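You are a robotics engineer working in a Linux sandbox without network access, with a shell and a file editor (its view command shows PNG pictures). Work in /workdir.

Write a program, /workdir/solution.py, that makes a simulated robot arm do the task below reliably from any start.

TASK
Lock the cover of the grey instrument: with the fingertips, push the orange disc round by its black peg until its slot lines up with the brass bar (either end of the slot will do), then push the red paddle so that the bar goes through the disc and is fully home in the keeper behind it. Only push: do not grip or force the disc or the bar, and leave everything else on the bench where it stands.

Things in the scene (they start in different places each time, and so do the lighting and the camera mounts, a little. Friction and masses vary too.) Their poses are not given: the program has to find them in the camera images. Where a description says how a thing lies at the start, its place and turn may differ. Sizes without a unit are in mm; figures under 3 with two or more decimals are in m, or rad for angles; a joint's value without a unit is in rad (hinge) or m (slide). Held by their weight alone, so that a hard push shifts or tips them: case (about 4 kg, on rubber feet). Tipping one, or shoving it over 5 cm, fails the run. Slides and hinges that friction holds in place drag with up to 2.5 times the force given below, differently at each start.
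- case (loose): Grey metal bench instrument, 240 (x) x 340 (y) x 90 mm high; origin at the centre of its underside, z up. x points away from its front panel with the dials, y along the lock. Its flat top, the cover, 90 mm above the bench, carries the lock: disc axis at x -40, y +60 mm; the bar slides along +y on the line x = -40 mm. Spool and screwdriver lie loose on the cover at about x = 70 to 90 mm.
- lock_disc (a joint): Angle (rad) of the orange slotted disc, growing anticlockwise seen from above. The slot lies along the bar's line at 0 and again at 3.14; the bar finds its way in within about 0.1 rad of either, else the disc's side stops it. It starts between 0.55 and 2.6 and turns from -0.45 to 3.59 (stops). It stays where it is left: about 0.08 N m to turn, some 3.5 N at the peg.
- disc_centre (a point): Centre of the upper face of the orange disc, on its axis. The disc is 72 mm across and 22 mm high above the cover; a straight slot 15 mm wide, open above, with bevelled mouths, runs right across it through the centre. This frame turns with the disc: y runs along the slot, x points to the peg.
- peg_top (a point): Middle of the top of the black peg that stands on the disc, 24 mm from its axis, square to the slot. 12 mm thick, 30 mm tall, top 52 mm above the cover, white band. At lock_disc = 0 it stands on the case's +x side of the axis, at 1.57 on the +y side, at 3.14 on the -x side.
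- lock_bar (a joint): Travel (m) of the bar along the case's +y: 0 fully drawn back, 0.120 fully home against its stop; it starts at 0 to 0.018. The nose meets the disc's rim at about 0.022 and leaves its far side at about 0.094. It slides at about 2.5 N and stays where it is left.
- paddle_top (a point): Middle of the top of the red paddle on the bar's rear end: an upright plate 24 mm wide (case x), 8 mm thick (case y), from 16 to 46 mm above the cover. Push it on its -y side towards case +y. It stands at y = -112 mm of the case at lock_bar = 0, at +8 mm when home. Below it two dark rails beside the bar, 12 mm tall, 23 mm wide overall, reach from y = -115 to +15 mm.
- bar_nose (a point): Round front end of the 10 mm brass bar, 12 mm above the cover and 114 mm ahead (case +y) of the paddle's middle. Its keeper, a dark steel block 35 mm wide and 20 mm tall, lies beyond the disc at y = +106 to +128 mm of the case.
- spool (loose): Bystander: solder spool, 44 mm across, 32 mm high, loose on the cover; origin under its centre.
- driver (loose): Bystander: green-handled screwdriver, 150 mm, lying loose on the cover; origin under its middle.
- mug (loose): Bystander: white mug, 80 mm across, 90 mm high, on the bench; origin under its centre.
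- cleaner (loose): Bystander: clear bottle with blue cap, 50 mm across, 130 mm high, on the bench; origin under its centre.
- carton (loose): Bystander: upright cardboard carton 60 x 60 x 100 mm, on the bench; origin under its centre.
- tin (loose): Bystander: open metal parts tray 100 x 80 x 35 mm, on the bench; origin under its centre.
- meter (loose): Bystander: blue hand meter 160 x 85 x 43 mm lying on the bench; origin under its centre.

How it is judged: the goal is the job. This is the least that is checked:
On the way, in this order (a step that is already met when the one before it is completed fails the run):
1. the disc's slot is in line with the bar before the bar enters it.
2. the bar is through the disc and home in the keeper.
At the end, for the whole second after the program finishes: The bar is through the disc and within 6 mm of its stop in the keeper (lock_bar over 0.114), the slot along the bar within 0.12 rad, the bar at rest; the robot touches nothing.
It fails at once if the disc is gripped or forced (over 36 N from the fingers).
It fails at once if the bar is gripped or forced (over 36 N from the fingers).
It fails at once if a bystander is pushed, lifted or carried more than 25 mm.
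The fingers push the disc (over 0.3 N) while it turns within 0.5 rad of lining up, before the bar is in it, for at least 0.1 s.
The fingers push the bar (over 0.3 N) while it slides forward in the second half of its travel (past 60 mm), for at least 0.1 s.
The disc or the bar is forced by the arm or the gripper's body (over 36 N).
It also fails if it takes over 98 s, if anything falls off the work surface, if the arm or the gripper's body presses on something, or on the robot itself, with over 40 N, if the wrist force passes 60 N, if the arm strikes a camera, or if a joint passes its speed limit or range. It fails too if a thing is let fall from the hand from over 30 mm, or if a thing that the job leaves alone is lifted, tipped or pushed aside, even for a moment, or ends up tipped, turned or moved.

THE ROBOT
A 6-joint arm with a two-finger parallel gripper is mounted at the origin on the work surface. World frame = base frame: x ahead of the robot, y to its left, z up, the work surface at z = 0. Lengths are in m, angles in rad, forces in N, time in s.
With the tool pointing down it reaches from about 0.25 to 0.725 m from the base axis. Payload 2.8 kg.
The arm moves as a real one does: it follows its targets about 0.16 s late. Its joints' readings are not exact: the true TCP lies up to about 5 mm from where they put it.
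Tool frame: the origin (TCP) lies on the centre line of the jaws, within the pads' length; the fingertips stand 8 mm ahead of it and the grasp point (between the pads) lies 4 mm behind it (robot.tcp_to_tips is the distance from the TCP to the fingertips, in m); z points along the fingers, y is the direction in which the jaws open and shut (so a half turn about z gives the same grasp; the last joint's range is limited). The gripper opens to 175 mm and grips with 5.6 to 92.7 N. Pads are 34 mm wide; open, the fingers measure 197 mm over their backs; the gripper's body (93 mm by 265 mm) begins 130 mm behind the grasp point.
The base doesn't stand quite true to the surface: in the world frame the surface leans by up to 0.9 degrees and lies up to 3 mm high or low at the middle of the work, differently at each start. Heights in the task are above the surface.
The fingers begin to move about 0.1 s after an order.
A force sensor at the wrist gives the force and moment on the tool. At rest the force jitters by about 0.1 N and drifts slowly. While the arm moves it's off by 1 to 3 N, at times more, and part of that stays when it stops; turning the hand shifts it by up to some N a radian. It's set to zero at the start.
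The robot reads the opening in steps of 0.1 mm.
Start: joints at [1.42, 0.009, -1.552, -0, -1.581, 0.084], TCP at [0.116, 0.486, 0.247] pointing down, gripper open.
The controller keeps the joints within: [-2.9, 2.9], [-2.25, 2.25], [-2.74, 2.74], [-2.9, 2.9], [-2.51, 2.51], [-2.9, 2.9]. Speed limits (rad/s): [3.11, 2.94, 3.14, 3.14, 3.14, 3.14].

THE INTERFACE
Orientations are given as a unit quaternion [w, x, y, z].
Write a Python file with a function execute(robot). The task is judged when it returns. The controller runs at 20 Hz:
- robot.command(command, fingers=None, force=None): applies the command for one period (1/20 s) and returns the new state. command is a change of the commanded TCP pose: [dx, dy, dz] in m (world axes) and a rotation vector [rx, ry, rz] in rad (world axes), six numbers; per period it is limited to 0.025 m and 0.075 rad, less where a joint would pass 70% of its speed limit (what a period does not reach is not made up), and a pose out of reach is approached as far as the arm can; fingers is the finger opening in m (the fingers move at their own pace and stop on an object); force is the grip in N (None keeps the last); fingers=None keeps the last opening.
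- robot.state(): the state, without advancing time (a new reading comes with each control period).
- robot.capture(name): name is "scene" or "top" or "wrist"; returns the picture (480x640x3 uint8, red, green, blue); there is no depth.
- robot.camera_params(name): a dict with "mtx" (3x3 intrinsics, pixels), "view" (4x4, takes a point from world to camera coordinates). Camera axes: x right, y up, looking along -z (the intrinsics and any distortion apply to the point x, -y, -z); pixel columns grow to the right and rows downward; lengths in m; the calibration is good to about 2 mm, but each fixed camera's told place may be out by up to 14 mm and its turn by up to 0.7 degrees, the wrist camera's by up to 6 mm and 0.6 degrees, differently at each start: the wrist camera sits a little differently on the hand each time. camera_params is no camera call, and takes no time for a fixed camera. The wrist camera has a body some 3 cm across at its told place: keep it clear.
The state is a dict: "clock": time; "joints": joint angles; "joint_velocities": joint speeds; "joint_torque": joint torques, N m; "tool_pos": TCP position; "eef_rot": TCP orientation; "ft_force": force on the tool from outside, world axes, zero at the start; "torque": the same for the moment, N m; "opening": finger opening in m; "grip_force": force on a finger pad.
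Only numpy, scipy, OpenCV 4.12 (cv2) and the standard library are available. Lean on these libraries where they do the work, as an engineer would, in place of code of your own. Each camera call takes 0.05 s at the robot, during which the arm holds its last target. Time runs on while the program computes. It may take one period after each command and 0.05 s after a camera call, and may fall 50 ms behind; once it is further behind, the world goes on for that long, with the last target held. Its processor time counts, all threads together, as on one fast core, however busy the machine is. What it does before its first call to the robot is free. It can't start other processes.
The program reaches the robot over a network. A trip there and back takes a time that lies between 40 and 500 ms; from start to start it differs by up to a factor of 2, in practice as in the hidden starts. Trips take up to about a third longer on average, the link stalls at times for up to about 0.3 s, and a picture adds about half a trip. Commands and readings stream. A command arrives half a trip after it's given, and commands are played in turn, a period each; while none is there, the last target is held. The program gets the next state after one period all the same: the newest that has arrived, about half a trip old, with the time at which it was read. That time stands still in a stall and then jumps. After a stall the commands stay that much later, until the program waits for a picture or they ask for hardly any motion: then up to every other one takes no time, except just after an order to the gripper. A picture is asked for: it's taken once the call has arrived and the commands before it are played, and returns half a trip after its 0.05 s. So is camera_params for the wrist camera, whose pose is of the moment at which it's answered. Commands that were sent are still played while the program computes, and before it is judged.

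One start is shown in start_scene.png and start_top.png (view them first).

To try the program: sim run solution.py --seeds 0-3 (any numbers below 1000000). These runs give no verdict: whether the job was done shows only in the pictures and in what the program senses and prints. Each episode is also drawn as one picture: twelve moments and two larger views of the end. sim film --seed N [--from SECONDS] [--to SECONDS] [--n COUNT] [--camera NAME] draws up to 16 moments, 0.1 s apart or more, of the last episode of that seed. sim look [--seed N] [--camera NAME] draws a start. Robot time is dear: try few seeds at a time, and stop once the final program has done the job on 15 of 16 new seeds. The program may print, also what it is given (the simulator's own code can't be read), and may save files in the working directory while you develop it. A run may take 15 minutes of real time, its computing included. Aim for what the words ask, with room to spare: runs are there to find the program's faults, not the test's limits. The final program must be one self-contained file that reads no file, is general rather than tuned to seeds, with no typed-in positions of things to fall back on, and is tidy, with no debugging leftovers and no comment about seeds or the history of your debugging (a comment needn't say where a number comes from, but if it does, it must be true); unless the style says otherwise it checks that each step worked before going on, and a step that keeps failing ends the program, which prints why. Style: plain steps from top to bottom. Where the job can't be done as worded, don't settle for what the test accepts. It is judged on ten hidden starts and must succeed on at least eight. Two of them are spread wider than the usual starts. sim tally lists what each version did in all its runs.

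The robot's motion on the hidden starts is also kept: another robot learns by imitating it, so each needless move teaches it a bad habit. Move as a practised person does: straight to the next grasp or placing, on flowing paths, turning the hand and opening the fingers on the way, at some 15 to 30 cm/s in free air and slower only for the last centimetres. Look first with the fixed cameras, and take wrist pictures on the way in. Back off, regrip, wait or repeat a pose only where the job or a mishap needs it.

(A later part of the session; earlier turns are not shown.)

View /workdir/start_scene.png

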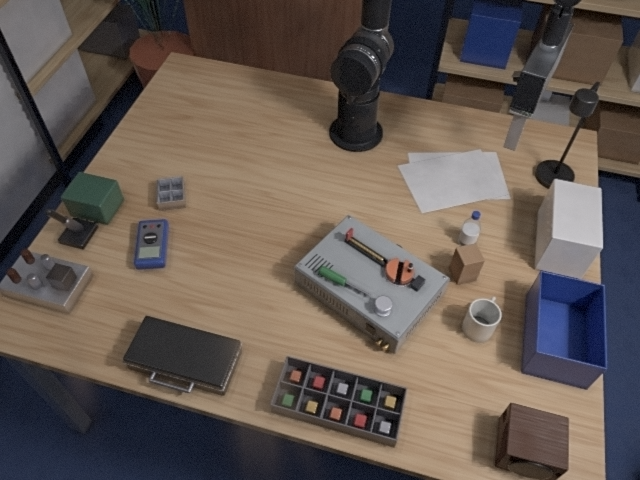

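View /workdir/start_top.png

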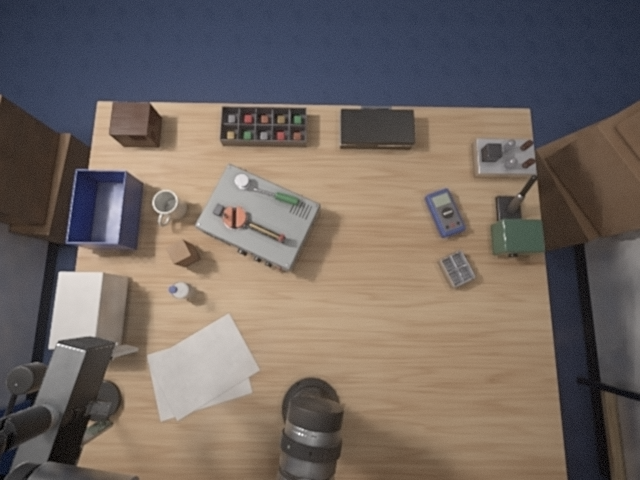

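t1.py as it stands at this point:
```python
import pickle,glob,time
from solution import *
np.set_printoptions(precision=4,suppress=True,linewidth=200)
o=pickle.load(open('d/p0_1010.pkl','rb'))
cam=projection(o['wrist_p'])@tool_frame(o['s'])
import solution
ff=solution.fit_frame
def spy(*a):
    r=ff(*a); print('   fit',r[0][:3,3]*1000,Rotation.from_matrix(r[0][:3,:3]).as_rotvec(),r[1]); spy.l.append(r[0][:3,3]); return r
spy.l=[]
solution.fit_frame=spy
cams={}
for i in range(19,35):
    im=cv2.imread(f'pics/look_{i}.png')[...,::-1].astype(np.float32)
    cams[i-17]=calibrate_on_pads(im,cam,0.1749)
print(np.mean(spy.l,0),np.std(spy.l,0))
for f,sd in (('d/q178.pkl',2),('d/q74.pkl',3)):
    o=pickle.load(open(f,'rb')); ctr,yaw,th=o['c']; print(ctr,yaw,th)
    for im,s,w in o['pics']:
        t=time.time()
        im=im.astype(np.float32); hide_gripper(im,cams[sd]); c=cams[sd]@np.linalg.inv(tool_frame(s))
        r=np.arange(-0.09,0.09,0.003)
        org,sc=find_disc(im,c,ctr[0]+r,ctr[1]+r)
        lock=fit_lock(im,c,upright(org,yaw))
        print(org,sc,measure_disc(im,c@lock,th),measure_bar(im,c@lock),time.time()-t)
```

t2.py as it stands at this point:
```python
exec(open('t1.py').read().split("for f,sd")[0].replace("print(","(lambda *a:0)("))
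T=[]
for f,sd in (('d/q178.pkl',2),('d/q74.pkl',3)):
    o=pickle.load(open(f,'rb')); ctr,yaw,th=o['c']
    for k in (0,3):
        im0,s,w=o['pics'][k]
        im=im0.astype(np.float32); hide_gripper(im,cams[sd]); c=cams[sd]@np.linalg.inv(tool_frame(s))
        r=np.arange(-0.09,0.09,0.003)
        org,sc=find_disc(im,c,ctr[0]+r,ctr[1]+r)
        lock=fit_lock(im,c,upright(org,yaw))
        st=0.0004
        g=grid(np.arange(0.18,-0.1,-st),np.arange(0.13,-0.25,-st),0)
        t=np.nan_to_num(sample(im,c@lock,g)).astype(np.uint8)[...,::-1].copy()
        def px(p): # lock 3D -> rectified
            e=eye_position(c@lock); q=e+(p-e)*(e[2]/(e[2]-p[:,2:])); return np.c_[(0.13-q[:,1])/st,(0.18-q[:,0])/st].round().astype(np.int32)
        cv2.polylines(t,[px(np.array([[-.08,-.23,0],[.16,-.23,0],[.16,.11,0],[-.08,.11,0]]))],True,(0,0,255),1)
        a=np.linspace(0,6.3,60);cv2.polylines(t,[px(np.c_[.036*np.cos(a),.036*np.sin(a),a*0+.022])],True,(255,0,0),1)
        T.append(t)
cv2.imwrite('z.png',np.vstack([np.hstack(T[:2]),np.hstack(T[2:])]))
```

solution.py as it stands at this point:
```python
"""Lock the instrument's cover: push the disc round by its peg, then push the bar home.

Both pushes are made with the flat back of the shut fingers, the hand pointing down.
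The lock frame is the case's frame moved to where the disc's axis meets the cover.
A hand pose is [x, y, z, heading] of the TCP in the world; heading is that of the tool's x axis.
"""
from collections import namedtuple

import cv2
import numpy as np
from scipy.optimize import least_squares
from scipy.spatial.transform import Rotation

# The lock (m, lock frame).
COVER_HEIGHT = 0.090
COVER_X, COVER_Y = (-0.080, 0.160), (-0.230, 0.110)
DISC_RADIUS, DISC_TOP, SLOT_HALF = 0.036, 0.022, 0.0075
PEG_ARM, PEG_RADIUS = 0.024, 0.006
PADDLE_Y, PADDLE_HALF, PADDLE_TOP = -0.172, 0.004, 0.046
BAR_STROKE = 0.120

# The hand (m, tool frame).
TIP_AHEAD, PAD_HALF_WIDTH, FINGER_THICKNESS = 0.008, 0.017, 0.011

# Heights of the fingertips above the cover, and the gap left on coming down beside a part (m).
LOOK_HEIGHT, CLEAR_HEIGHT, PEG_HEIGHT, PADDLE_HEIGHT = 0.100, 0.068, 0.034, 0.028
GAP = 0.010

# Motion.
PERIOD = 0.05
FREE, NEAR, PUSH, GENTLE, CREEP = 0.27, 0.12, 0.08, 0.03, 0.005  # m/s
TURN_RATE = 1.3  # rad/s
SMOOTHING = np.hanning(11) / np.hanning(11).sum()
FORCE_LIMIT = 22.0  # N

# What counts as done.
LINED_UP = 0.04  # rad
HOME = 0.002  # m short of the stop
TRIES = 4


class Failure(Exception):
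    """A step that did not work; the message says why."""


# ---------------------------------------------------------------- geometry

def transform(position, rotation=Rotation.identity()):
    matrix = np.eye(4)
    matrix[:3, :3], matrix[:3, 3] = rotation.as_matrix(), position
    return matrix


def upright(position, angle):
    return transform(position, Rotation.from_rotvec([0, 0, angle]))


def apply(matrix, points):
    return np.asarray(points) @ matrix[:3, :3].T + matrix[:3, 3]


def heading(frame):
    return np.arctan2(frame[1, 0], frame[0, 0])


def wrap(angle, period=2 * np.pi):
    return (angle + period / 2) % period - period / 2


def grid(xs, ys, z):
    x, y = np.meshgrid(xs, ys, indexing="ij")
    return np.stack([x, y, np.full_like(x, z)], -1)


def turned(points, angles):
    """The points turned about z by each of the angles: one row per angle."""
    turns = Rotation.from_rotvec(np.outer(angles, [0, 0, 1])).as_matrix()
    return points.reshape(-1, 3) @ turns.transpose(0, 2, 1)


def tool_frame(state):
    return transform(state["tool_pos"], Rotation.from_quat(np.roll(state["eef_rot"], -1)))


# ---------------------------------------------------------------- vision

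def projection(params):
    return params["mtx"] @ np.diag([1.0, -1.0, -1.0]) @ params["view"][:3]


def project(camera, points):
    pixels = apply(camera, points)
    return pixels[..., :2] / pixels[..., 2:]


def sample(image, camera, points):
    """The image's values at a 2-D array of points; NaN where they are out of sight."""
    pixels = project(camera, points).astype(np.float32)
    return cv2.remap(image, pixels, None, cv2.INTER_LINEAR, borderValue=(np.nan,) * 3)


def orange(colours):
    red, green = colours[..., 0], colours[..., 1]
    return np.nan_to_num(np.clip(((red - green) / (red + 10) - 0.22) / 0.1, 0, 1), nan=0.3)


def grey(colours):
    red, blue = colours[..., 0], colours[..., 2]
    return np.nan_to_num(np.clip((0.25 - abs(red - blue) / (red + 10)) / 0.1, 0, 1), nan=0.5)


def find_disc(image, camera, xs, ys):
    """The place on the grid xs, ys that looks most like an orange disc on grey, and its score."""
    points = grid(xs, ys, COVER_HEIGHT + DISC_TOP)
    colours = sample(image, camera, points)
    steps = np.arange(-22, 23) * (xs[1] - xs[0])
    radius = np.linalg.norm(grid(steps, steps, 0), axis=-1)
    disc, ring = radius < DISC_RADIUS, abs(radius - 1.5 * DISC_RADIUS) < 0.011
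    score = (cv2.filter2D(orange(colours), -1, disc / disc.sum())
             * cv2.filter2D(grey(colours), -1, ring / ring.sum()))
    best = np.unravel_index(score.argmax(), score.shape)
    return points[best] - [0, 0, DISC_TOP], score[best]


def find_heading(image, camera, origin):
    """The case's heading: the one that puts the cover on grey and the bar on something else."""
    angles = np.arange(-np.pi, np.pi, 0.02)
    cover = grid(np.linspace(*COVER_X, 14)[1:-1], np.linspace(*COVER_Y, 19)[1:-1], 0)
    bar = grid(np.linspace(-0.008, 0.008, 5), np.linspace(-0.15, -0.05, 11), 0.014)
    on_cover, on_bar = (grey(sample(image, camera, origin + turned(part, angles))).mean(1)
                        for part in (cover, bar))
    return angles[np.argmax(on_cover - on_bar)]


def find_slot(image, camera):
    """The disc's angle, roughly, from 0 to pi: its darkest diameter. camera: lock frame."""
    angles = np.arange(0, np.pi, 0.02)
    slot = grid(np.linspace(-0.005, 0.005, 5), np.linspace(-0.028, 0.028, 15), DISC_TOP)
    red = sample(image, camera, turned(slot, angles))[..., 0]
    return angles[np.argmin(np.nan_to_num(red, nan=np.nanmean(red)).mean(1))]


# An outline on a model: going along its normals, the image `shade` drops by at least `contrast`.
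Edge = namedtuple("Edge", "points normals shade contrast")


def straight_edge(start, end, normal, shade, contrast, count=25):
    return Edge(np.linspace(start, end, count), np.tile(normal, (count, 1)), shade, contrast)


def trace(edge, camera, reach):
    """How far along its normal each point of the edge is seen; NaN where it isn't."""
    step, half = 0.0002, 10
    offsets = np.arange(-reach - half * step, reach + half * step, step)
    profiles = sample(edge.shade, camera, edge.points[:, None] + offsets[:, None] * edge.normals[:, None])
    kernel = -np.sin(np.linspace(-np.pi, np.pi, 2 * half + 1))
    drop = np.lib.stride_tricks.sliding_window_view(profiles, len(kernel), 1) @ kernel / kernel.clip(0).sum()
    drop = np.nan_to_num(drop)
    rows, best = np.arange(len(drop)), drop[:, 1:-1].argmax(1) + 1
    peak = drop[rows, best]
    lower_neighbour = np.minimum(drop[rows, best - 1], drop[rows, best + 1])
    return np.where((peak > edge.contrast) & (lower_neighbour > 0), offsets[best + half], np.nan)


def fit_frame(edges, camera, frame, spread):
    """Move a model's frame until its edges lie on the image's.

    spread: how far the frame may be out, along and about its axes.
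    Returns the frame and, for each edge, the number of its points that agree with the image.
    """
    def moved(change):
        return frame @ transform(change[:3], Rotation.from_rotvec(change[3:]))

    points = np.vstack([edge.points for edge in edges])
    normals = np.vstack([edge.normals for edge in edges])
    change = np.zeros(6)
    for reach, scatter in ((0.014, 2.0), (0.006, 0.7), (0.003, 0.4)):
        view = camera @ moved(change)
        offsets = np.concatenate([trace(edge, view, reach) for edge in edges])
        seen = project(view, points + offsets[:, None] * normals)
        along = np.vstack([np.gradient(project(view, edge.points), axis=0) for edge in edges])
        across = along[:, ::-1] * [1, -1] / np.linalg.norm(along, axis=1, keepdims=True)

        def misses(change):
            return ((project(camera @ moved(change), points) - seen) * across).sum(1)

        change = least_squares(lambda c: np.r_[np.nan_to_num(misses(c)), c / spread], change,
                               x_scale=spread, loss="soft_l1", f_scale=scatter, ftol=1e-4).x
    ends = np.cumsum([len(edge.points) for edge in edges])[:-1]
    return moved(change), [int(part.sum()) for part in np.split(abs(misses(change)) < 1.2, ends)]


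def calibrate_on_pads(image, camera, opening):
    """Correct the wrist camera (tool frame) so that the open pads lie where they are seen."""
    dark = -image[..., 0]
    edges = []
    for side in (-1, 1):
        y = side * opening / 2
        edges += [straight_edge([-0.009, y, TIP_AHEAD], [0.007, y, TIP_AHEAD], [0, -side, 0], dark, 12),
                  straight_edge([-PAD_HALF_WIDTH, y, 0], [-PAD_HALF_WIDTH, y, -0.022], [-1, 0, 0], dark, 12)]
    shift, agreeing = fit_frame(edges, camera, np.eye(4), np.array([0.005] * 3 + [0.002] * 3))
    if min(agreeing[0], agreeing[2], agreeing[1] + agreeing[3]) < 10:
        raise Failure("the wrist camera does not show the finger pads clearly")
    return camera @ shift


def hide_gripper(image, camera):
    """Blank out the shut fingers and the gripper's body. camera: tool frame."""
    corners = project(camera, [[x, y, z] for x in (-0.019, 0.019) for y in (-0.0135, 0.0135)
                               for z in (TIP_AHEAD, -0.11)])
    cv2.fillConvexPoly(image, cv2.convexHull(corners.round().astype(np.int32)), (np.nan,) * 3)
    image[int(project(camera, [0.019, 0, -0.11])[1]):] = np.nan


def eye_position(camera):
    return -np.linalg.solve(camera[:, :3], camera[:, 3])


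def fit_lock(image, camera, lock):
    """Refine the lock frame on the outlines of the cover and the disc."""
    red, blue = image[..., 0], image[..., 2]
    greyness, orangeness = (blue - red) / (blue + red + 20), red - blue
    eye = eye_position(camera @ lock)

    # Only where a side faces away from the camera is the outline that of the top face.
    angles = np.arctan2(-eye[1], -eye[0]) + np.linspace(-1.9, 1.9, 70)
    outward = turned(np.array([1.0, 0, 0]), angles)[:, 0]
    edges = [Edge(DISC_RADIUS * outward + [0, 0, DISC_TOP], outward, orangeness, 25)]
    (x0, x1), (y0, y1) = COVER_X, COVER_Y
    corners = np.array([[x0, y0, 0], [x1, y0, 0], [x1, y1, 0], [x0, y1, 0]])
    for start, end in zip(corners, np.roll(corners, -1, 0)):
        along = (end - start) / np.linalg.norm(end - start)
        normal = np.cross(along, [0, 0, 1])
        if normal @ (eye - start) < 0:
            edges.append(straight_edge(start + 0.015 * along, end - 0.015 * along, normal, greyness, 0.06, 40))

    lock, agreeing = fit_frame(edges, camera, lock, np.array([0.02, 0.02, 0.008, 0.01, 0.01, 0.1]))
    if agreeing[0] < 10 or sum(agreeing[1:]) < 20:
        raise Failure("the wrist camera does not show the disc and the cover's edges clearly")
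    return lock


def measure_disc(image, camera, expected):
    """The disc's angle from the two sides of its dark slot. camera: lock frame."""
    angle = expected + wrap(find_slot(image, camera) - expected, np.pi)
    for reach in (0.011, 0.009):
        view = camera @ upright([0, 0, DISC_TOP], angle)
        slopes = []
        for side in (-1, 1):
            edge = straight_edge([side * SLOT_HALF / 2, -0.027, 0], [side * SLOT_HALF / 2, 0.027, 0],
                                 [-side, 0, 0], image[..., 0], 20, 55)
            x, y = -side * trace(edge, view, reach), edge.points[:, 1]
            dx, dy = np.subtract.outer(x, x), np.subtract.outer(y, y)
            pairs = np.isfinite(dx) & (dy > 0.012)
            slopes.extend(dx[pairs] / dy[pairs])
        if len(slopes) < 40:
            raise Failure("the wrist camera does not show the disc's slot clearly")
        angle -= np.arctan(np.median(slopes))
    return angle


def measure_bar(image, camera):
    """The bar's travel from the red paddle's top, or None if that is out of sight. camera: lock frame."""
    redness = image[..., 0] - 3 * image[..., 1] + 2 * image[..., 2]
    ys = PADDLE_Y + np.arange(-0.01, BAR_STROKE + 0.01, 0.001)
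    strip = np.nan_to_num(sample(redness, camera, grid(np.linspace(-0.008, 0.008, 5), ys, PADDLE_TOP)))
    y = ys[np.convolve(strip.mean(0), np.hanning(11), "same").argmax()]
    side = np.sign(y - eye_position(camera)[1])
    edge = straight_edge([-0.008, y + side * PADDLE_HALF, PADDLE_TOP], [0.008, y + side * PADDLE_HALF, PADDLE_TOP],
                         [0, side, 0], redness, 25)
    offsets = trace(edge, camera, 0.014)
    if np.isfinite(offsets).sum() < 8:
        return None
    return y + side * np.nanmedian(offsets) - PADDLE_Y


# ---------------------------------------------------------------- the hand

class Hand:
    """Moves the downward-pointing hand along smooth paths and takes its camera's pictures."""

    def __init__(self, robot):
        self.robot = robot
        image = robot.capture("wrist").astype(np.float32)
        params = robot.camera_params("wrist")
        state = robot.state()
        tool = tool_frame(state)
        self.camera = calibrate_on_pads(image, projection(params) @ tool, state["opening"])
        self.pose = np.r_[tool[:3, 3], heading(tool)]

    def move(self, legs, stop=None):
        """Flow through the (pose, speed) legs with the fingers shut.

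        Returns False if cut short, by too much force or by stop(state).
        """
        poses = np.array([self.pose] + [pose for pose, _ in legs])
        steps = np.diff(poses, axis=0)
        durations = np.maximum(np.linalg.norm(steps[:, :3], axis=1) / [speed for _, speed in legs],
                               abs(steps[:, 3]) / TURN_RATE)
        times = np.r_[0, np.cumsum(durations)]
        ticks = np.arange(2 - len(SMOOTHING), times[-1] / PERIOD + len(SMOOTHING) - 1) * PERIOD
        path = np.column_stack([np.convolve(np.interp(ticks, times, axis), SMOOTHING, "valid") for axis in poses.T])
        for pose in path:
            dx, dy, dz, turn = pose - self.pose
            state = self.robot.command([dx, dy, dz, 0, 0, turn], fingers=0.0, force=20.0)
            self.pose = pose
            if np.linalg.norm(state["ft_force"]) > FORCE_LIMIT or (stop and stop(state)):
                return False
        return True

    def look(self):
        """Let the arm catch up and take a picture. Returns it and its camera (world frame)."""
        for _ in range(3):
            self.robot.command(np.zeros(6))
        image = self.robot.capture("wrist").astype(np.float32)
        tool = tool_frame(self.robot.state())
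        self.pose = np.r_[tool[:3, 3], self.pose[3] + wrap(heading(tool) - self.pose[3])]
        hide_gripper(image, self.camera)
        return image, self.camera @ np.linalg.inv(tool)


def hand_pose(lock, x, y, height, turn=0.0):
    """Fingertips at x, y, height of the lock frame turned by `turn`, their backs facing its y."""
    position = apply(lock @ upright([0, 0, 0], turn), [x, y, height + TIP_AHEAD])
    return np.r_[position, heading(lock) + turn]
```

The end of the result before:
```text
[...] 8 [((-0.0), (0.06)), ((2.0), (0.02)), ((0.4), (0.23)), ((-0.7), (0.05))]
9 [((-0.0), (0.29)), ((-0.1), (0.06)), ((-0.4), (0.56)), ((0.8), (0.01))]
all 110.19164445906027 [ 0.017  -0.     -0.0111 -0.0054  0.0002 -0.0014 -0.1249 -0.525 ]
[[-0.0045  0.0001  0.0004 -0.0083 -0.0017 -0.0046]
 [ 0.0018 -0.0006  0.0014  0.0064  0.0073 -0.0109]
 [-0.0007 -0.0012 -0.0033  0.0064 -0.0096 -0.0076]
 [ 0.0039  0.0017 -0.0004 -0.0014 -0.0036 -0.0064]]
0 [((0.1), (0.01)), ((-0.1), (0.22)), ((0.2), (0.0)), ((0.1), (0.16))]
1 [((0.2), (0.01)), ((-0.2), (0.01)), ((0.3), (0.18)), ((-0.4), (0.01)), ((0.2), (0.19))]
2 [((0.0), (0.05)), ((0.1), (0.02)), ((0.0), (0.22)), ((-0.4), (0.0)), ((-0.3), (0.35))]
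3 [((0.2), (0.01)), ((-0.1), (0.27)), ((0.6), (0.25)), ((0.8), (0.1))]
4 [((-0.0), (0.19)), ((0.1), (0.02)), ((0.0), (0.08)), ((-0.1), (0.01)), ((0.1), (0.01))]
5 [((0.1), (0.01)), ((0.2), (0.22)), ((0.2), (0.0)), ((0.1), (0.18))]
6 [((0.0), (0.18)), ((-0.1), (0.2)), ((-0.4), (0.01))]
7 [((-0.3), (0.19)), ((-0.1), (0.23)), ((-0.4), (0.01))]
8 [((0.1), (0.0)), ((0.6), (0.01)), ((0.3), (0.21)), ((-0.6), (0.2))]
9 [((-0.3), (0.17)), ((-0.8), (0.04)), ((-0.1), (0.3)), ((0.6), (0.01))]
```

```bash
cd /workdir; python - <<'E'
s=open('solution.py').read()
s=s.replace('''    red, blue = image[..., 0], image[..., 2]
    greyness, orangeness = (blue - red) / (blue + red + 20), red - blue
''','''    warmth = image[..., 0] - image[..., 2]  # high on the disc and the bench, nil on the cover
''').replace("outward, orangeness, 25)","outward, warmth, 25)").replace("normal, greyness, 0.06, 40)","normal, -warmth, 8, 40)")
s=s.replace("[[x0, y0, 0], [x1, y0, 0], [x1, y1, 0], [x0, y1, 0]]","[[x, y, -COVER_CHAMFER] for x, y in ((x0, y0), (x1, y0), (x1, y1), (x0, y1))]")
s=s.replace("COVER_HEIGHT = 0.090","COVER_HEIGHT, COVER_CHAMFER = 0.090, 0.004")
s=s.replace("TIP_AHEAD, PAD_HALF_WIDTH, FINGER_THICKNESS = 0.008, 0.017, 0.011","TIP_AHEAD, PAD_END, PAD_HALF_WIDTH, FINGER_THICKNESS = 0.008, 0.007, 0.017, 0.011")
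s=s.replace("[-0.009, y, TIP_AHEAD], [0.007, y, TIP_AHEAD]","[-0.009, y, PAD_END], [0.007, y, PAD_END]")
s=s.replace("0.008, 0.01, 0.01, 0.1]","0.008, 0.003, 0.003, 0.1]")
open('solution.py','w').write(s)
E
python t1.py | tail -19; python t2.py
```

```text
[ 0.0002 -0.0008 -0.0024] [0.0025 0.0024 0.0028]
[0.582 0.107] -0.46159265358979074 1.78
   fit [562.8704 105.6304  85.2083] [-0.0006  0.0061 -0.45  ] [53, 21, 33, 15, 29]
[0.564 0.104 0.09 ] 0.69569314 1.7819231744101967 0.012000000000000094 0.11520719528198242
   fit [563.2275 105.8883  84.8537] [-0.0032  0.0039 -0.4494] [54, 15, 30, 15, 26]
[0.564 0.104 0.09 ] 0.6994443 1.7813045607674185 0.011800000000000088 0.08830928802490234
   fit [562.007  104.8922  86.0926] [ 0.0024  0.0025 -0.4426] [36, 28, 40, 40, 3]
[0.564 0.104 0.09 ] 0.5350283 1.7779195925581095 None 0.10599923133850098
   fit [561.9313 105.3362  83.6119] [-0.0047  0.0076 -0.4476] [38, 28, 40, 40, 8]
[0.564 0.101 0.09 ] 0.66525936 1.7849999583339584 0.01160000000000011 0.10021066665649414
[0.528 0.032] 0.09840734641020976 0.74
   fit [521.618   39.0847  82.3601] [ 0.002  -0.0001  0.0886] [31, 3, 40, 40, 7]
[0.525 0.041 0.09 ] 0.52691656 0.740071844878792 None 0.13112258911132812
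   fit [522.0889  39.2725  81.9616] [ 0.0008 -0.0005  0.0884] [16, 0, 39, 40, 7]
[0.525 0.041 0.09 ] 0.48679227 0.7440584287664389 None 0.08738303184509277
   fit [522.1253  40.8442  81.9481] [ 0.0051 -0.0034  0.0868] [16, 34, 40, 34, 0]
[0.525 0.041 0.09 ] 0.38781703 0.7305466740046778 0.006800000000000084 0.10766077041625977
   fit [521.039   42.7896  81.7826] [-0.002  -0.004   0.0893] [53, 38, 40, 38, 0]
[0.525 0.038 0.09 ] 0.6013011 0.74 0.006000000000000061 0.08714866638183594
```

```bash
cd /workdir; cat >> solution.py <<'E'


# ---------------------------------------------------------------- the steps

def survey(robot):
    """The lock's frame and the disc's angle, roughly, from a fixed camera."""
    for name in ("top", "scene"):
        image = robot.capture(name).astype(np.float32)
        camera = projection(robot.camera_params(name))
        origin, score = find_disc(image, camera, np.arange(0.15, 0.85, 0.003), np.arange(-0.55, 0.55, 0.003))
        if score > 0.2:
            lock = upright(origin, find_heading(image, camera, origin))
            return lock, find_slot(image, camera @ lock)
    raise Failure("neither fixed camera shows the orange disc")


def approach(hand, lock, angle, goal):
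    """Go to just short of the peg, with the disc in the wrist camera's view, and measure the lock."""
    if not hand.move([(hand_pose(lock, 0.0 if goal == 0 else -PEG_ARM, 0.04, LOOK_HEIGHT, angle - goal), FREE)]):
        raise Failure("the hand met something on its way to the lock")
    image, camera = hand.look()
    around = np.arange(-0.09, 0.09, 0.003)
    origin, _ = find_disc(image, camera, lock[0, 3] + around, lock[1, 3] + around)
    lock = fit_lock(image, camera, upright(origin, heading(lock)))
    return lock, measure_disc(image, camera @ lock, angle)


def lift_away(hand, lock, side):
    """Legs that take the fingers off a part, towards that side of the case's y, and up over it."""
    x, y, z = apply(np.linalg.inv(lock), hand.pose[:3])
    return [(hand_pose(lock, x, y + side * 0.6 * GAP, z - TIP_AHEAD + 0.005), PUSH),
            (hand_pose(lock, x, y + side * GAP, CLEAR_HEIGHT), NEAR)]


def turn_disc(hand, lock, angle, goal):
    """Push the peg round until the slot lines up. Returns the last picture's findings."""
    def at_peg(angle, gap=0.0, height=PEG_HEIGHT):
        return hand_pose(lock, np.cos(goal) * PEG_ARM, side * (PEG_RADIUS + FINGER_THICKNESS + gap), height, angle - goal)

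    side = 0  # the side of the peg, along the case's y, on which the fingers stand
    for _ in range(TRIES):
        if side == np.sign(np.sin(angle)):
            legs = [(hand.pose + at_peg(goal) - at_peg(angle), GENTLE)]
        else:
            legs = lift_away(hand, lock, side) if side else []
            side = np.sign(np.sin(angle))
            legs += [(at_peg(angle, GAP, CLEAR_HEIGHT), NEAR), (at_peg(angle, 0.8 * GAP), NEAR)]
            legs += [(at_peg(a), GENTLE) for a in np.linspace(angle, goal, 16)]
        if not hand.move(legs):
            raise Failure("too much force while turning the disc")
        image, camera = hand.look()
        lock = fit_lock(image, camera, lock)
        angle = measure_disc(image, camera @ lock, goal)
        if abs(angle - goal) < LINED_UP:
            return lock, side, measure_bar(image, camera @ lock)
    raise Failure(f"the slot is still {angle - goal:+.2f} rad out of line")


def push_bar(hand, lock, side, travel):
    """Push the paddle until the bar is felt to meet its stop, lift off and check that it is home."""
    def at_paddle(travel, height=PADDLE_HEIGHT):
        return hand_pose(lock, 0, PADDLE_Y + travel - PADDLE_HALF - FINGER_THICKNESS, height)

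    legs = lift_away(hand, lock, side)
    for _ in range(TRIES):
        legs += [(at_paddle(travel - 1.2 * GAP, CLEAR_HEIGHT), FREE), (at_paddle(travel - GAP), NEAR),
                 (at_paddle(travel + 0.003), 0.05), (at_paddle(BAR_STROKE - 0.010), PUSH),
                 (at_paddle(BAR_STROKE - 0.003), GENTLE), (at_paddle(BAR_STROKE + 0.002), CREEP)]
        hand.move(legs)
        hand.look()
        hand.move([(at_paddle(BAR_STROKE - 0.008), PUSH), (at_paddle(BAR_STROKE - 0.03, CLEAR_HEIGHT), NEAR)])
        image, camera = hand.look()
        lock = fit_lock(image, camera, lock)
        travel = measure_bar(image, camera @ lock)
        return travel


def execute(robot):
    try:
        lock, angle = survey(robot)
        goal = 0.0 if angle < np.pi / 2 else np.pi
        hand = Hand(robot)
        lock, angle = approach(hand, lock, angle, goal)
        lock, side, travel = turn_disc(hand, lock, angle, goal)
        travel = push_bar(hand, lock, side, travel or 0.0)
        print(f"Locked: the bar is home at {travel * 1000:.1f} mm.")
    except Failure as failure:
        print("Stopped:", failure)
E
cat > tail.py <<'E'


import pickle, os, time
_exec=execute
def _wrap(name,fmt):
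    f=globals()[name]
    def g(*a,**k):
        r=f(*a,**k); print('  ',name,fmt(r)); return r
    globals()[name]=g
_wrap('fit_frame',lambda r:(np.round(r[0][:3,3]*1000,1).tolist(),np.round(Rotation.from_matrix(r[0][:3,:3]).as_rotvec(),3).tolist(),r[1]))
_wrap('measure_disc',lambda r:round(float(r),3)); _wrap('measure_bar',lambda r:r and round(float(r),4))
_wrap('survey',lambda r:(np.round(r[0][:2,3],3).tolist(),round(float(heading(r[0])),2),round(float(r[1]),2)))
class _R:
    def __init__(s,r): s.r=r; s.log=[]; s.pics=[]; s.par={}; s.tcp_to_tips=r.tcp_to_tips
    def state(s): return s.r.state()
    def command(s,c,**k): st=s.r.command(c,**k); s.log.append((np.array(c),st)); return st
    def capture(s,n): im=s.r.capture(n); s.pics.append((n,im,s.r.state(),len(s.log))); return im
    def camera_params(s,n): s.par[n]=s.r.camera_params(n); return s.par[n]
def execute(robot):
    r=_R(robot)
    try: _exec(r)
    finally:
        fn='d/r%d_%d.pkl'%(time.time()%100000,os.getpid()); print(fn)
        pickle.dump(dict(log=r.log,pics=r.pics,par=r.par),open(fn,'wb'))
E
cat solution.py tail.py > dev.py; sim run dev.py --seeds 2-3
```

```text
seed 2: ran (18.47 s)
  peaks (forces smoothed over 0.04 s; joint_speed as a share of its limit): {'wrist_N': 11.22, 'joint_speed': 0.32}
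  printed:
       survey ([0.582, 0.107], -0.44, 1.76)
       fit_frame ([-3.4, 0.7, -0.0], [-0.001, 0.0, 0.003], [25, 25, 25, 25])
       fit_frame ([564.0, 106.2, 86.1], [0.001, 0.007, -0.452], [54, 0, 34, 16, 32])
       measure_disc 1.779
       fit_frame ([562.1, 104.2, 85.0], [0.001, 0.008, -0.444], [25, 40, 40, 40, 0])
       measure_disc 2.944
       fit_frame ([562.0, 104.0, 85.0], [-0.0, 0.007, -0.444], [28, 25, 39, 40, 5])
       measure_disc 3.084
       fit_frame ([562.0, 103.9, 85.0], [-0.0, 0.007, -0.448], [28, 22, 36, 40, 5])
       measure_disc 3.118
       measure_bar 0.0122
       fit_frame ([562.1, 106.4, 84.0], [-0.009, 0.009, -0.449], [53, 39, 40, 40, 0])
       measure_bar 0.1164
    Locked: the bar is home at 116.4 mm.
    d/r17851_4989.pkl
seed 3: ran (8.22 s, 0.07 s of it while the program computed)
  peaks (forces smoothed over 0.04 s; joint_speed as a share of its limit): {'wrist_N': 6.47, 'joint_speed': 0.31}
  printed:
       survey ([0.528, 0.032], 0.1, 0.74)
       fit_frame ([0.8, -1.1, -4.1], [0.001, -0.0, -0.004], [25, 25, 25, 25])
       fit_frame ([522.7, 39.4, 82.1], [0.003, 0.0, 0.089], [38, 8, 40, 40, 8])
       measure_disc 0.74
       fit_frame ([522.4, 40.5, 82.2], [0.001, -0.003, 0.084], [2, 31, 40, 32, 0])
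    Stopped: the wrist camera does not show the disc and the cover's edges clearly
    d/r17834_4988.pkl
seed 2 drawn, picture: /workdir/pics/film_6_2.png
seed 3 drawn, picture: /workdir/pics/film_6_3.png
2 run
```

```bash
cd /workdir; cat > show.py <<'E'
import pickle,sys,cv2,numpy as np
from solution import *
np.set_printoptions(precision=1,suppress=True,linewidth=200)
rows=[]
for f in sys.argv[2:]:
    o=pickle.load(open(f,'rb'))
    w=[p[1][170:350,190:450,::-1] for p in o['pics'] if p[0]=='wrist'][1:]
    w=(w[:3]+w[3:][-1:]+[w[0]*0]*4)[:4]
    rows.append(cv2.resize(np.hstack(w),None,fx=1.85,fy=1.85,interpolation=cv2.INTER_CUBIC))
    if sys.argv[1]=='log':
        cmd=np.cumsum([c for c,s in o['log']],0); p0=o['pics'][1][2]['tool_pos']; marks=[p[3] for p in o['pics']]
        for i,(c,s) in enumerate(o['log']):
            if i in marks: print('pic')
            if i>marks[2]: 
                T=tool_frame(s); print(i,round(s['clock'],2),(p0+cmd[i,:3])*1000,s['tool_pos']*1000,T[:3,:3].T@s['ft_force'])
cv2.imwrite('z.png',np.vstack(rows))
E
python show.py log d/r17851_4989.pkl; python show.py no d/r17851_4989.pkl d/r17834_4988.pkl
```

View /workdir/z.png

```text
pic
pic
62 4.57 [626.6 120.2 197.9] [626.6 121.1 199.1] [-0.8  2.3 -0.1]
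63 4.62 [626.3 120.3 197.5] [626.6 121.1 199. ] [-0.5  2.4 -0.3]
64 4.67 [625.5 120.3 196.4] [626.6 121.2 198.8] [-0.7  2.4 -0.2]
65 4.72 [624.  120.4 194.6] [626.7 121.1 198.7] [-0.6  2.3 -0.3]
66 4.77 [621.7 120.5 191.8] [626.7 120.9 198.7] [-0.7  2.4 -0.1]
67 4.82 [618.8 120.7 188.1] [626.7 120.8 198.7] [-0.8  2.3  0. ]
68 4.87 [615.4 120.9 183.8] [626.8 120.7 198.6] [-0.6  2.4 -0. ]
69 4.91 [611.7 121.1 179.2] [626.8 120.7 198.6] [-0.6  2.4 -0.1]
70 4.97 [608.  121.3 174.5] [626.8 120.7 198.6] [-0.6  2.4 -0.2]
71 5.02 [604.6 121.5 169.7] [626.4 120.6 198.1] [-0.9  1.9 -0.9]
72 5.07 [601.6 121.7 164.8] [625.  120.2 196.1] [-0.6  2.3 -0.2]
73 5.12 [599.1 121.8 159.6] [623.5 119.9 193.4] [-0.2  1.8  0.2]
74 5.15 [597.4 122.  154.1] [622.1 119.5 191.2] [-0.1  2.4  0.1]
75 5.2 [596.3 122.1 148.4] [619.6 119.  187.9] [-0.4  1.8  0.7]
76 5.27 [595.5 122.2 142.8] [615.3 118.8 183. ] [-0.6  2.  -0.6]
77 5.32 [595.  122.3 137.6] [611.8 118.8 178.9] [-0.8  2.3  0.8]
78 5.36 [594.3 122.5 133.3] [608.9 119.  175.3] [-0.9  2.7  0.3]
79 5.42 [593.4 122.7 130.1] [605.  119.2 170. ] [-1.   3.8 -0.2]
80 5.47 [592.3 123.  128. ] [602.1 119.4 165.2] [-0.2  3.   0. ]
81 5.51 [591.1 123.3 127. ] [600.  119.6 161.1] [-0.1  4.4 -0. ]
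82 5.57 [589.7 123.7 126.6] [598.  119.9 155.3] [-0.9  3.9 -0.5]
83 5.62 [588.4 124.2 126.5] [596.9 120.3 150.1] [-0.5  2.8 -0.5]
84 5.66 [587.1 124.9 126.5] [596.2 120.7 145.6] [-0.4  2.9  0.8]
85 5.71 [585.8 125.7 126.5] [595.4 121.2 140.6] [-0.6  1.5  0.2]
86 5.77 [584.6 126.5 126.5] [594.3 121.7 135.5] [ 0.   2.1 -0.3]
87 5.81 [583.5 127.4 126.5] [593.5 122.1 132.4] [-0.8  2.2  1.6]
88 5.87 [582.3 128.4 126.5] [592.1 122.6 129.2] [0.6 2.4 0.9]
89 5.92 [581.1 129.2 126.6] [590.9 123.1 127.7] [0.1 2.6 0.6]
90 5.97 [579.9 130.1 126.6] [589.8 123.7 127.2] [-0.7  3.1  0.4]
91 6.02 [578.6 130.8 126.6] [588.7 124.4 127.2] [-0.6  2.6  0.3]
92 6.06 [577.2 131.5 126.6] [587.7 124.9 127.3] [-0.2  3.1 -1. ]
93 6.12 [575.9 132.1 126.6] [586.8 125.7 127.5] [ 2.  -2.   3.3]
94 6.17 [574.5 132.7 126.6] [586.7 126.2 127.6] [ 2.4 -4.5  4. ]
95 6.22 [573.1 133.2 126.6] [586.  126.9 127.6] [ 2.1 -5.1  4.3]
96 6.27 [571.6 133.6 126.6] [585.1 127.8 127.6] [ 3.3 -5.2  4.1]
97 6.32 [570.2 133.9 126.6] [584.  128.8 127.6] [ 1.4 -5.   4.1]
98 6.37 [568.7 134.1 126.6] [582.8 129.6 127.6] [-0.  -5.2  4.5]
99 6.42 [567.2 134.3 126.7] [581.6 130.4 127.6] [ 1.6 -5.   4.8]
100 6.46 [565.8 134.4 126.7] [580.6 131.1 127.6] [ 0.7 -5.9  4.2]
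101 6.52 [564.3 134.5 126.7] [579.1 132.  127.7] [ 1.7 -5.9  4.9]
102 6.57 [562.8 134.4 126.7] [577.7 132.7 127.6] [ 0.8 -6.7  5.6]
103 6.62 [561.3 134.3 126.7] [576.4 133.3 127.7] [ 1.4 -5.2  6.1]
104 6.67 [559.8 134.1 126.7] [575.  133.8 127.7] [ 0.2 -5.1  6.4]
105 6.72 [558.3 133.8 126.7] [573.5 134.3 127.7] [-0.8 -7.7  6.9]
106 6.77 [556.9 133.5 126.7] [572.1 134.7 127.7] [-1.2 -8.   5.9]
107 6.82 [555.5 133.  126.7] [570.6 135.  127.7] [-1.4 -8.7  5.2]
108 6.87 [554.1 132.6 126.7] [569.2 135.3 127.7] [-2.3 -7.9  5. ]
109 6.92 [552.9 132.1 126.8] [567.3 135.5 127.7] [-2.  -7.5  4.6]
110 6.96 [551.9 131.7 126.8] [566.3 135.6 127.7] [-2.4 -7.8  5.7]
111 7.02 [551.1 131.4 126.8] [564.4 135.7 127.7] [-2.5 -8.2  5.9]
112 7.07 [550.6 131.1 126.8] [562.8 135.7 127.7] [-3.4 -7.9  5.6]
113 7.12 [550.4 131.  126.8] [561.2 135.5 127.6] [-2.4 -9.1  5.2]
114 7.17 [550.3 131.  126.8] [559.6 135.4 127.6] [-2.8 -8.7  5.2]
115 7.22 [550.3 131.  126.8] [558.  135.1 127.6] [-3.3 -8.3  5.5]
116 7.27 [550.3 131.  126.8] [556.5 134.8 127.6] [-2.9 -7.3  4.3]
117 7.32 [550.3 131.  126.8] [555.1 134.4 127.6] [-4.1 -6.9  5.8]
118 7.37 [550.3 131.  126.8] [553.9 134.  127.6] [-3.6 -7.5  5.7]
pic
119 7.86 [550.3 131.  126.8] [551.5 133.2 127.5] [-2.2 -6.3  4.9]
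120 7.91 [550.3 131.  126.8] [551.6 133.2 127.5] [-2.2 -6.5  4.9]
121 7.96 [550.1 130.9 126.8] [551.5 133.2 127.5] [-2.1 -6.4  4.9]
122 8.0 [549.8 130.8 126.8] [551.5 133.2 127.5] [-2.1 -6.4  4.9]
123 8.06 [549.3 130.5 126.8] [551.6 133.2 127.5] [-2.2 -6.4  4.9]
124 8.11 [548.5 130.2 126.8] [551.6 133.2 127.5] [-2.2 -6.5  4.9]
125 8.15 [547.6 129.8 126.8] [551.6 133.2 127.5] [-2.1 -6.5  4.9]
126 8.21 [546.6 129.4 126.8] [551.5 133.2 127.5] [-2.2 -6.4  5. ]
127 8.26 [545.9 129.  126.8] [551.6 133.2 127.6] [-2.2 -6.5  5.3]
128 8.31 [545.4 128.8 126.8] [551.5 133.2 127.6] [-2.3 -6.8  4.9]
129 8.35 [545.1 128.7 126.8] [551.3 133.1 127.5] [-2.1 -6.9  4.5]
130 8.41 [545.  128.7 126.8] [551.  133.  127.5] [-1.6 -6.9  4.3]
131 8.46 [545.  128.6 126.8] [550.5 132.9 127.5] [-0.7 -7.   4.4]
132 8.5 [545.  128.6 126.8] [550.  132.7 127.5] [-0.6 -6.2  4.8]
133 8.56 [545.  128.6 126.8] [549.2 132.4 127.5] [ 0.4 -6.2  5.9]
134 8.61 [545.  128.6 126.8] [548.4 132.2 127.5] [ 1.6 -5.4  7.1]
pic
135 9.11 [545.  128.6 126.8] [546.5 131.5 127.8] [ 1.6 -5.   4.5]
136 9.17 [544.9 128.6 126.8] [546.5 131.5 127.8] [ 1.7 -5.   4.4]
137 9.21 [544.8 128.6 126.8] [546.5 131.5 127.8] [ 1.7 -5.   4.4]
138 9.27 [544.7 128.5 126.8] [546.5 131.5 127.8] [ 1.7 -5.   4.4]
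139 9.31 [544.4 128.3 126.8] [546.5 131.5 127.8] [ 1.7 -5.   4.4]
140 9.36 [544.1 128.2 126.8] [546.5 131.5 127.8] [ 1.7 -5.   4.4]
141 9.41 [543.8 128.  126.8] [546.4 131.5 127.7] [ 1.6 -5.   4.4]
142 9.46 [543.6 127.9 126.8] [546.5 131.5 127.8] [ 1.7 -5.1  4.3]
143 9.51 [543.5 127.9 126.8] [546.4 131.5 127.8] [ 1.6 -4.8  4.8]
144 9.55 [543.5 127.9 126.8] [546.4 131.5 127.8] [ 1.9 -5.1  4.6]
145 9.61 [543.4 127.9 126.8] [546.3 131.5 127.8] [ 2.2 -4.6  4.4]
146 9.66 [543.4 127.9 126.8] [546.1 131.4 127.8] [ 2.5 -4.9  4.1]
147 9.7 [543.4 127.9 126.8] [546.  131.3 127.8] [ 2.9 -4.5  4.3]
148 9.75 [543.4 127.9 126.8] [545.7 131.3 127.8] [ 2.5 -4.5  4.4]
pic
149 10.24 [543.4 127.9 126.8] [545.  131.  127.9] [ 2.3 -4.6  3.9]
150 10.29 [543.5 127.9 126.8] [545.  131.  127.9] [ 2.3 -4.6  4.1]
151 10.34 [543.5 128.  126.9] [545.  131.  127.9] [ 2.2 -4.5  3.9]
152 10.39 [543.7 128.3 127.2] [545.  131.  127.9] [ 2.3 -4.7  4. ]
153 10.45 [543.9 128.9 127.8] [545.  131.  127.9] [ 2.2 -4.6  4. ]
154 10.5 [544.3 129.7 128.6] [545.  131.  127.9] [ 2.3 -4.6  4. ]
155 10.55 [544.8 130.7 130.1] [545.  131.  127.9] [ 2.3 -4.7  4.1]
156 10.6 [545.4 131.8 132.4] [545.  131.  127.9] [ 2.2 -4.6  4. ]
157 10.65 [545.9 132.9 135.6] [545.  131.  127.9] [ 2.3 -4.6  4.1]
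158 10.69 [546.4 133.8 139.8] [545.  131.  127.9] [ 2.4 -5.   3.6]
159 10.75 [546.7 134.1 144.5] [545.  131.  127.9] [ 2.8 -4.7  3.5]
160 10.79 [546.5 133.1 149.3] [545.  131.  127.9] [ 2.9 -4.1  2.6]
161 10.85 [545.6 130.  153.4] [545.2 131.1 128.2] [-0.6 -2.2  3.8]
162 10.9 [543.8 124.4 156.6] [545.3 131.3 129.2] [-1.  -0.2  1.2]
163 10.95 [541.1 116.1 158.6] [545.3 131.7 131.2] [-1.4  1.8  0.3]
164 10.99 [537.6 105.7 159.6] [545.7 132.3 133.4] [-1.4  1.3  0.4]
165 11.05 [533.7  93.7 160. ] [546.3 133.4 137.2] [-2.   0.7 -0.9]
166 11.1 [529.5  81.1 160.1] [546.8 134.  140.7] [-2.8  1.3 -0.3]
167 11.15 [525.2  68.3 160.1] [546.8 134.1 144.2] [-1.5  0.7  0.3]
168 11.2 [521.   55.4 160.1] [545.9 133.5 147.6] [-1.8 -0.6 -0.5]
169 11.25 [516.7  42.6 160.2] [544.7 131.  151.2] [-3.8  0.5  1.9]
170 11.3 [512.5  29.8 160.2] [543.9 126.  155.3] [-2.6 -0.8 -0.9]
171 11.35 [508.2  17.  160.2] [542.2 118.1 158.5] [-2.5  0.  -0.1]
172 11.4 [504.    4.2 160.2] [539.  107.8 160.2] [-1.3  1.1 -1.6]
173 11.45 [499.7  -8.6 160.2] [535.2  96.  161. ] [-1.2 -0.  -1.5]
174 11.5 [495.5 -21.3 160.2] [530.9  83.5 161.5] [-2.4  0.8  0.5]
175 11.54 [491.4 -33.5 159.9] [527.2  72.9 161.7] [-0.5  1.8 -0.4]
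176 11.6 [487.8 -44.5 159.1] [522.   58.2 162. ] [-1.5  2.   0.2]
177 11.65 [484.8 -53.6 157.4] [517.7  46.  162.2] [-1.3  1.4  0.6]
178 11.7 [482.6 -60.1 154.5] [513.4  33.7 162.2] [-2.   0.1  0.2]
179 11.75 [481.3 -64.2 150.5] [509.1  21.1 162.2] [-1.4  0.2 -0.6]
180 11.79 [480.6 -66.1 145.5] [505.4  10.6 162.2] [-2.   1.7 -1. ]
181 11.85 [480.5 -66.6 140. ] [500.4  -4.2 162.2] [-0.1  2.6 -1.1]
182 11.9 [480.6 -66.3 134.5] [496.2 -16.7 162.1] [-1.8  2.1 -1.3]
183 11.95 [480.8 -65.7 129.6] [492.3 -28.7 161.8] [-1.1  1.9 -2.6]
184 12.0 [481.3 -64.7 125.6] [488.8 -39.7 161.1] [-1.4  3.3 -1.7]
185 12.05 [481.9 -63.4 122.9] [485.9 -49.  159.5] [-1.3  3.1 -1. ]
186 12.1 [482.7 -61.6 121.3] [483.7 -56.2 156.9] [-1.7  2.9 -0.6]
187 12.15 [483.7 -59.6 120.5] [482.3 -61.1 153.1] [-1.   2.2 -0.3]
188 12.18 [484.9 -57.2 120.3] [481.7 -63.1 150.2] [-0.4  2.2 -0.3]
189 12.25 [486.1 -54.5 120.2] [481.4 -65.1 144.1] [-0.5  2.2 -0. ]
190 12.3 [487.6 -51.6 120.2] [481.3 -65.2 138.9] [-1.5  1.1 -0.3]
191 12.35 [489.1 -48.4 120.2] [481.2 -65.2 133.7] [-1.7  1.4 -0. ]
192 12.41 [490.7 -45.  120.2] [481.3 -64.9 128.6] [-1.8  1.5  0.2]
193 12.45 [492.4 -41.4 120.2] [481.5 -64.  125.7] [-1.3  1.9  0.6]
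194 12.5 [494.1 -37.8 120.2] [482.2 -62.5 123.4] [-1.   2.5  0.9]
195 12.55 [495.9 -34.2 120.2] [483.1 -60.3 121.9] [-0.8  2.   0.6]
196 12.59 [497.6 -30.6 120.2] [483.5 -58.3 120.8] [-1.3  2.2  0.7]
197 12.63 [499.3 -27.  120.2] [484. -56. 120.] [-1.8  2.3  0.1]
198 12.7 [501.1 -23.4 120.2] [485.7 -52.  119.6] [-1.3  2.1 -0.4]
199 12.75 [502.8 -19.8 120.2] [487.4 -49.  119.8] [-3.1  4.5  1.6]
200 12.8 [504.5 -16.2 120.2] [489.  -45.6 119.8] [-5.   4.6  0.9]
201 12.85 [506.3 -12.6 120.2] [490.9 -42.1 119.9] [-5.2  4.   0.9]
202 12.9 [508.   -9.  120.2] [492.7 -38.6 119.9] [-5.2  5.   2. ]
203 12.95 [509.7  -5.4 120.1] [494.6 -35.  120.1] [-4.   5.7  1.7]
204 12.99 [511.5  -1.8 120.1] [496.2 -31.9 120.1] [-4.1  5.3  2. ]
205 13.04 [513.2   1.8 120.1] [498.2 -28.3 120.3] [-4.5  5.2  1.9]
206 13.1 [514.9   5.4 120.1] [500.4 -24.1 120.4] [-4.   4.5  2.3]
207 13.15 [516.7   9.  120.1] [502.3 -20.5 120.5] [-3.7  5.   1.6]
208 13.2 [518.4  12.6 120.1] [504.2 -16.9 120.6] [-4.1  5.4  2. ]
209 13.25 [520.1  16.2 120.1] [506.1 -13.3 120.7] [-5.1  4.2  1.3]
210 13.3 [521.8  19.8 120.1] [507.9  -9.7 120.7] [-5.7  4.5  1. ]
211 13.34 [523.5  23.2 120.1] [509.5  -6.6 120.8] [-5.2  5.1  1.5]
212 13.4 [525.   26.4 120.1] [511.7  -2.4 120.8] [-5.1  5.1  0.5]
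213 13.45 [526.3  29.2 120.1] [513.5   1.2 120.8] [-5.9  5.4 -0. ]
214 13.5 [527.5  31.5 120.1] [515.4   4.8 120.8] [-5.1  5.1 -0.2]
215 13.53 [528.4  33.4 120.1] [516.7   7.3 120.9] [-5.7  4.7 -0.3]
216 13.6 [529.1  34.9 120.1] [519.   12.1 120.9] [-5.4  6.2 -0.5]
217 13.65 [529.6  36.  120.1] [520.8  15.7 121. ] [-4.9  5.5 -1.5]
218 13.7 [530.1  36.9 120.1] [522.5  19.2 121. ] [-5.2  5.7 -1.2]
219 13.75 [530.4  37.6 120.1] [524.2  22.7 121. ] [-5.   5.3 -1.1]
220 13.8 [530.6  38.  120.1] [525.7  25.8 121. ] [-5.   5.3 -2. ]
221 13.84 [530.7  38.3 120.1] [527.   28.2 121.1] [-4.6  5.3 -1.9]
222 13.9 [530.9  38.6 120.1] [528.4  31.2 121. ] [-4.3  4.4 -3.2]
223 13.95 [531.   38.8 120.1] [529.3  33.1 121. ] [-4.   4.5 -3. ]
224 14.0 [531.1  39.  120.1] [530.   34.7 121.1] [-3.6  5.  -3.1]
225 14.04 [531.2  39.2 120.1] [530.5  35.7 121.1] [-3.1  4.7 -3.2]
226 14.09 [531.3  39.5 120.1] [531.   36.6 121.1] [-2.1  4.5 -3.4]
227 14.15 [531.4  39.7 120.1] [531.3  37.4 121.1] [-1.8  4.5 -3.5]
228 14.19 [531.5  39.9 120.1] [531.5  37.8 121.1] [-1.7  4.7 -3.7]
229 14.24 [531.6  40.1 120.1] [531.6  38.1 121. ] [-1.4  4.7 -3.5]
230 14.3 [531.7  40.4 120.1] [531.7  38.4 121.1] [-0.8  4.5 -3.5]
231 14.35 [531.8  40.6 120.1] [531.8  38.7 121.1] [-0.5  4.7 -3.1]
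232 14.39 [531.9  40.8 120.1] [531.9  38.9 121. ] [-0.1  4.8 -2.9]
233 14.45 [532.   41.  120.1] [531.9  39.2 120.9] [ 0.1  4.7 -3. ]
234 14.5 [532.2  41.3 120.1] [531.9  39.4 120.9] [ 0.4  4.8 -2.7]
235 14.55 [532.3  41.5 120.1] [532.   39.6 120.8] [ 0.3  4.8 -2.4]
236 14.59 [532.4  41.7 120.1] [532.1  39.8 120.8] [ 0.4  4.6 -2.6]
237 14.64 [532.4  41.9 120.1] [532.1  40.1 120.8] [ 0.6  4.4 -2.5]
238 14.71 [532.5  42.  120.1] [532.2  40.4 120.7] [ 1.2  4.5 -2.3]
239 14.75 [532.5  42.1 120.1] [532.3  40.6 120.7] [ 1.4  4.7 -2.5]
240 14.8 [532.6  42.1 120.1] [532.4  40.8 120.7] [ 1.   4.8 -1.8]
241 14.86 [532.6  42.1 120.1] [532.4  41.1 120.7] [ 1.3  4.7 -1.9]
242 14.9 [532.6  42.1 120.1] [532.5  41.3 120.7] [ 1.3  4.8 -2.1]
243 14.95 [532.6  42.1 120.1] [532.5  41.5 120.7] [ 1.2  4.9 -1.9]
244 15.0 [532.6  42.1 120.1] [532.6  41.7 120.7] [ 1.4  4.7 -1.9]
245 15.05 [532.6  42.1 120.1] [532.8  41.9 120.7] [ 1.3  4.6 -1.8]
pic
246 15.54 [532.6  42.1 120.1] [532.7  42.2 120.7] [ 1.1  4.7 -1.2]
247 15.59 [532.5  42.1 120.1] [532.8  42.2 120.7] [ 1.1  4.7 -1.3]
248 15.64 [532.4  41.8 120.1] [532.7  42.2 120.7] [ 1.1  4.7 -1.3]
249 15.68 [532.   41.  120.4] [532.8  42.2 120.7] [ 1.1  4.6 -1.2]
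250 15.74 [531.4  39.7 121.2] [532.7  42.2 120.6] [ 1.1  4.6 -1.1]
251 15.79 [530.5  37.8 122.7] [532.7  42.2 120.7] [ 1.1  4.7 -1.1]
252 15.84 [529.4  35.5 125.3] [532.7  42.2 120.7] [ 1.3  4.5 -1. ]
253 15.89 [528.1  32.9 128.8] [532.7  42.3 120.7] [ 1.8  4.6 -0.7]
254 15.94 [526.8  30.2 133.2] [532.7  42.3 120.7] [ 1.7  4.6 -0.8]
255 15.99 [525.6  27.5 138.2] [532.7  42.3 120.7] [ 1.9  4.7 -0.8]
256 16.04 [524.4  24.9 143.3] [532.7  42.4 120.7] [ 1.8  4.4 -0.8]
257 16.09 [523.2  22.5 148.2] [532.2  42.6 120.6] [-0.1  2.5  0.1]
258 16.13 [522.2  20.3 152.5] [531.6  42.7 120.9] [-2.3  0.4  0.9]
259 16.19 [521.4  18.6 155.9] [530.6  41.4 122.6] [-1.5  0.6  0.9]
260 16.24 [520.9  17.5 158.3] [529.5  39.1 125. ] [-1.1  1.   0.6]
261 16.29 [520.6  16.8 159.7] [528.2  36.4 128.4] [-1.   0.5  0.2]
262 16.35 [520.4  16.4 160.3] [526.2  32.8 133. ] [-0.4  0.9 -1. ]
263 16.39 [520.4  16.3 160.5] [524.5  30.2 136.4] [-1.3  2.   0.4]
264 16.44 [520.4  16.3 160.6] [523.1  27.3 141.2] [-1.9  1.5  0.6]
265 16.49 [520.4  16.3 160.6] [522.3  24.6 146.2] [-0.9  2.6  0.2]
266 16.54 [520.4  16.3 160.6] [522.   22.4 150.9] [-1.4  2.6 -0.7]
267 16.57 [520.4  16.3 160.6] [521.7  21.2 153.6] [-1.1  2.3 -0.5]
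```

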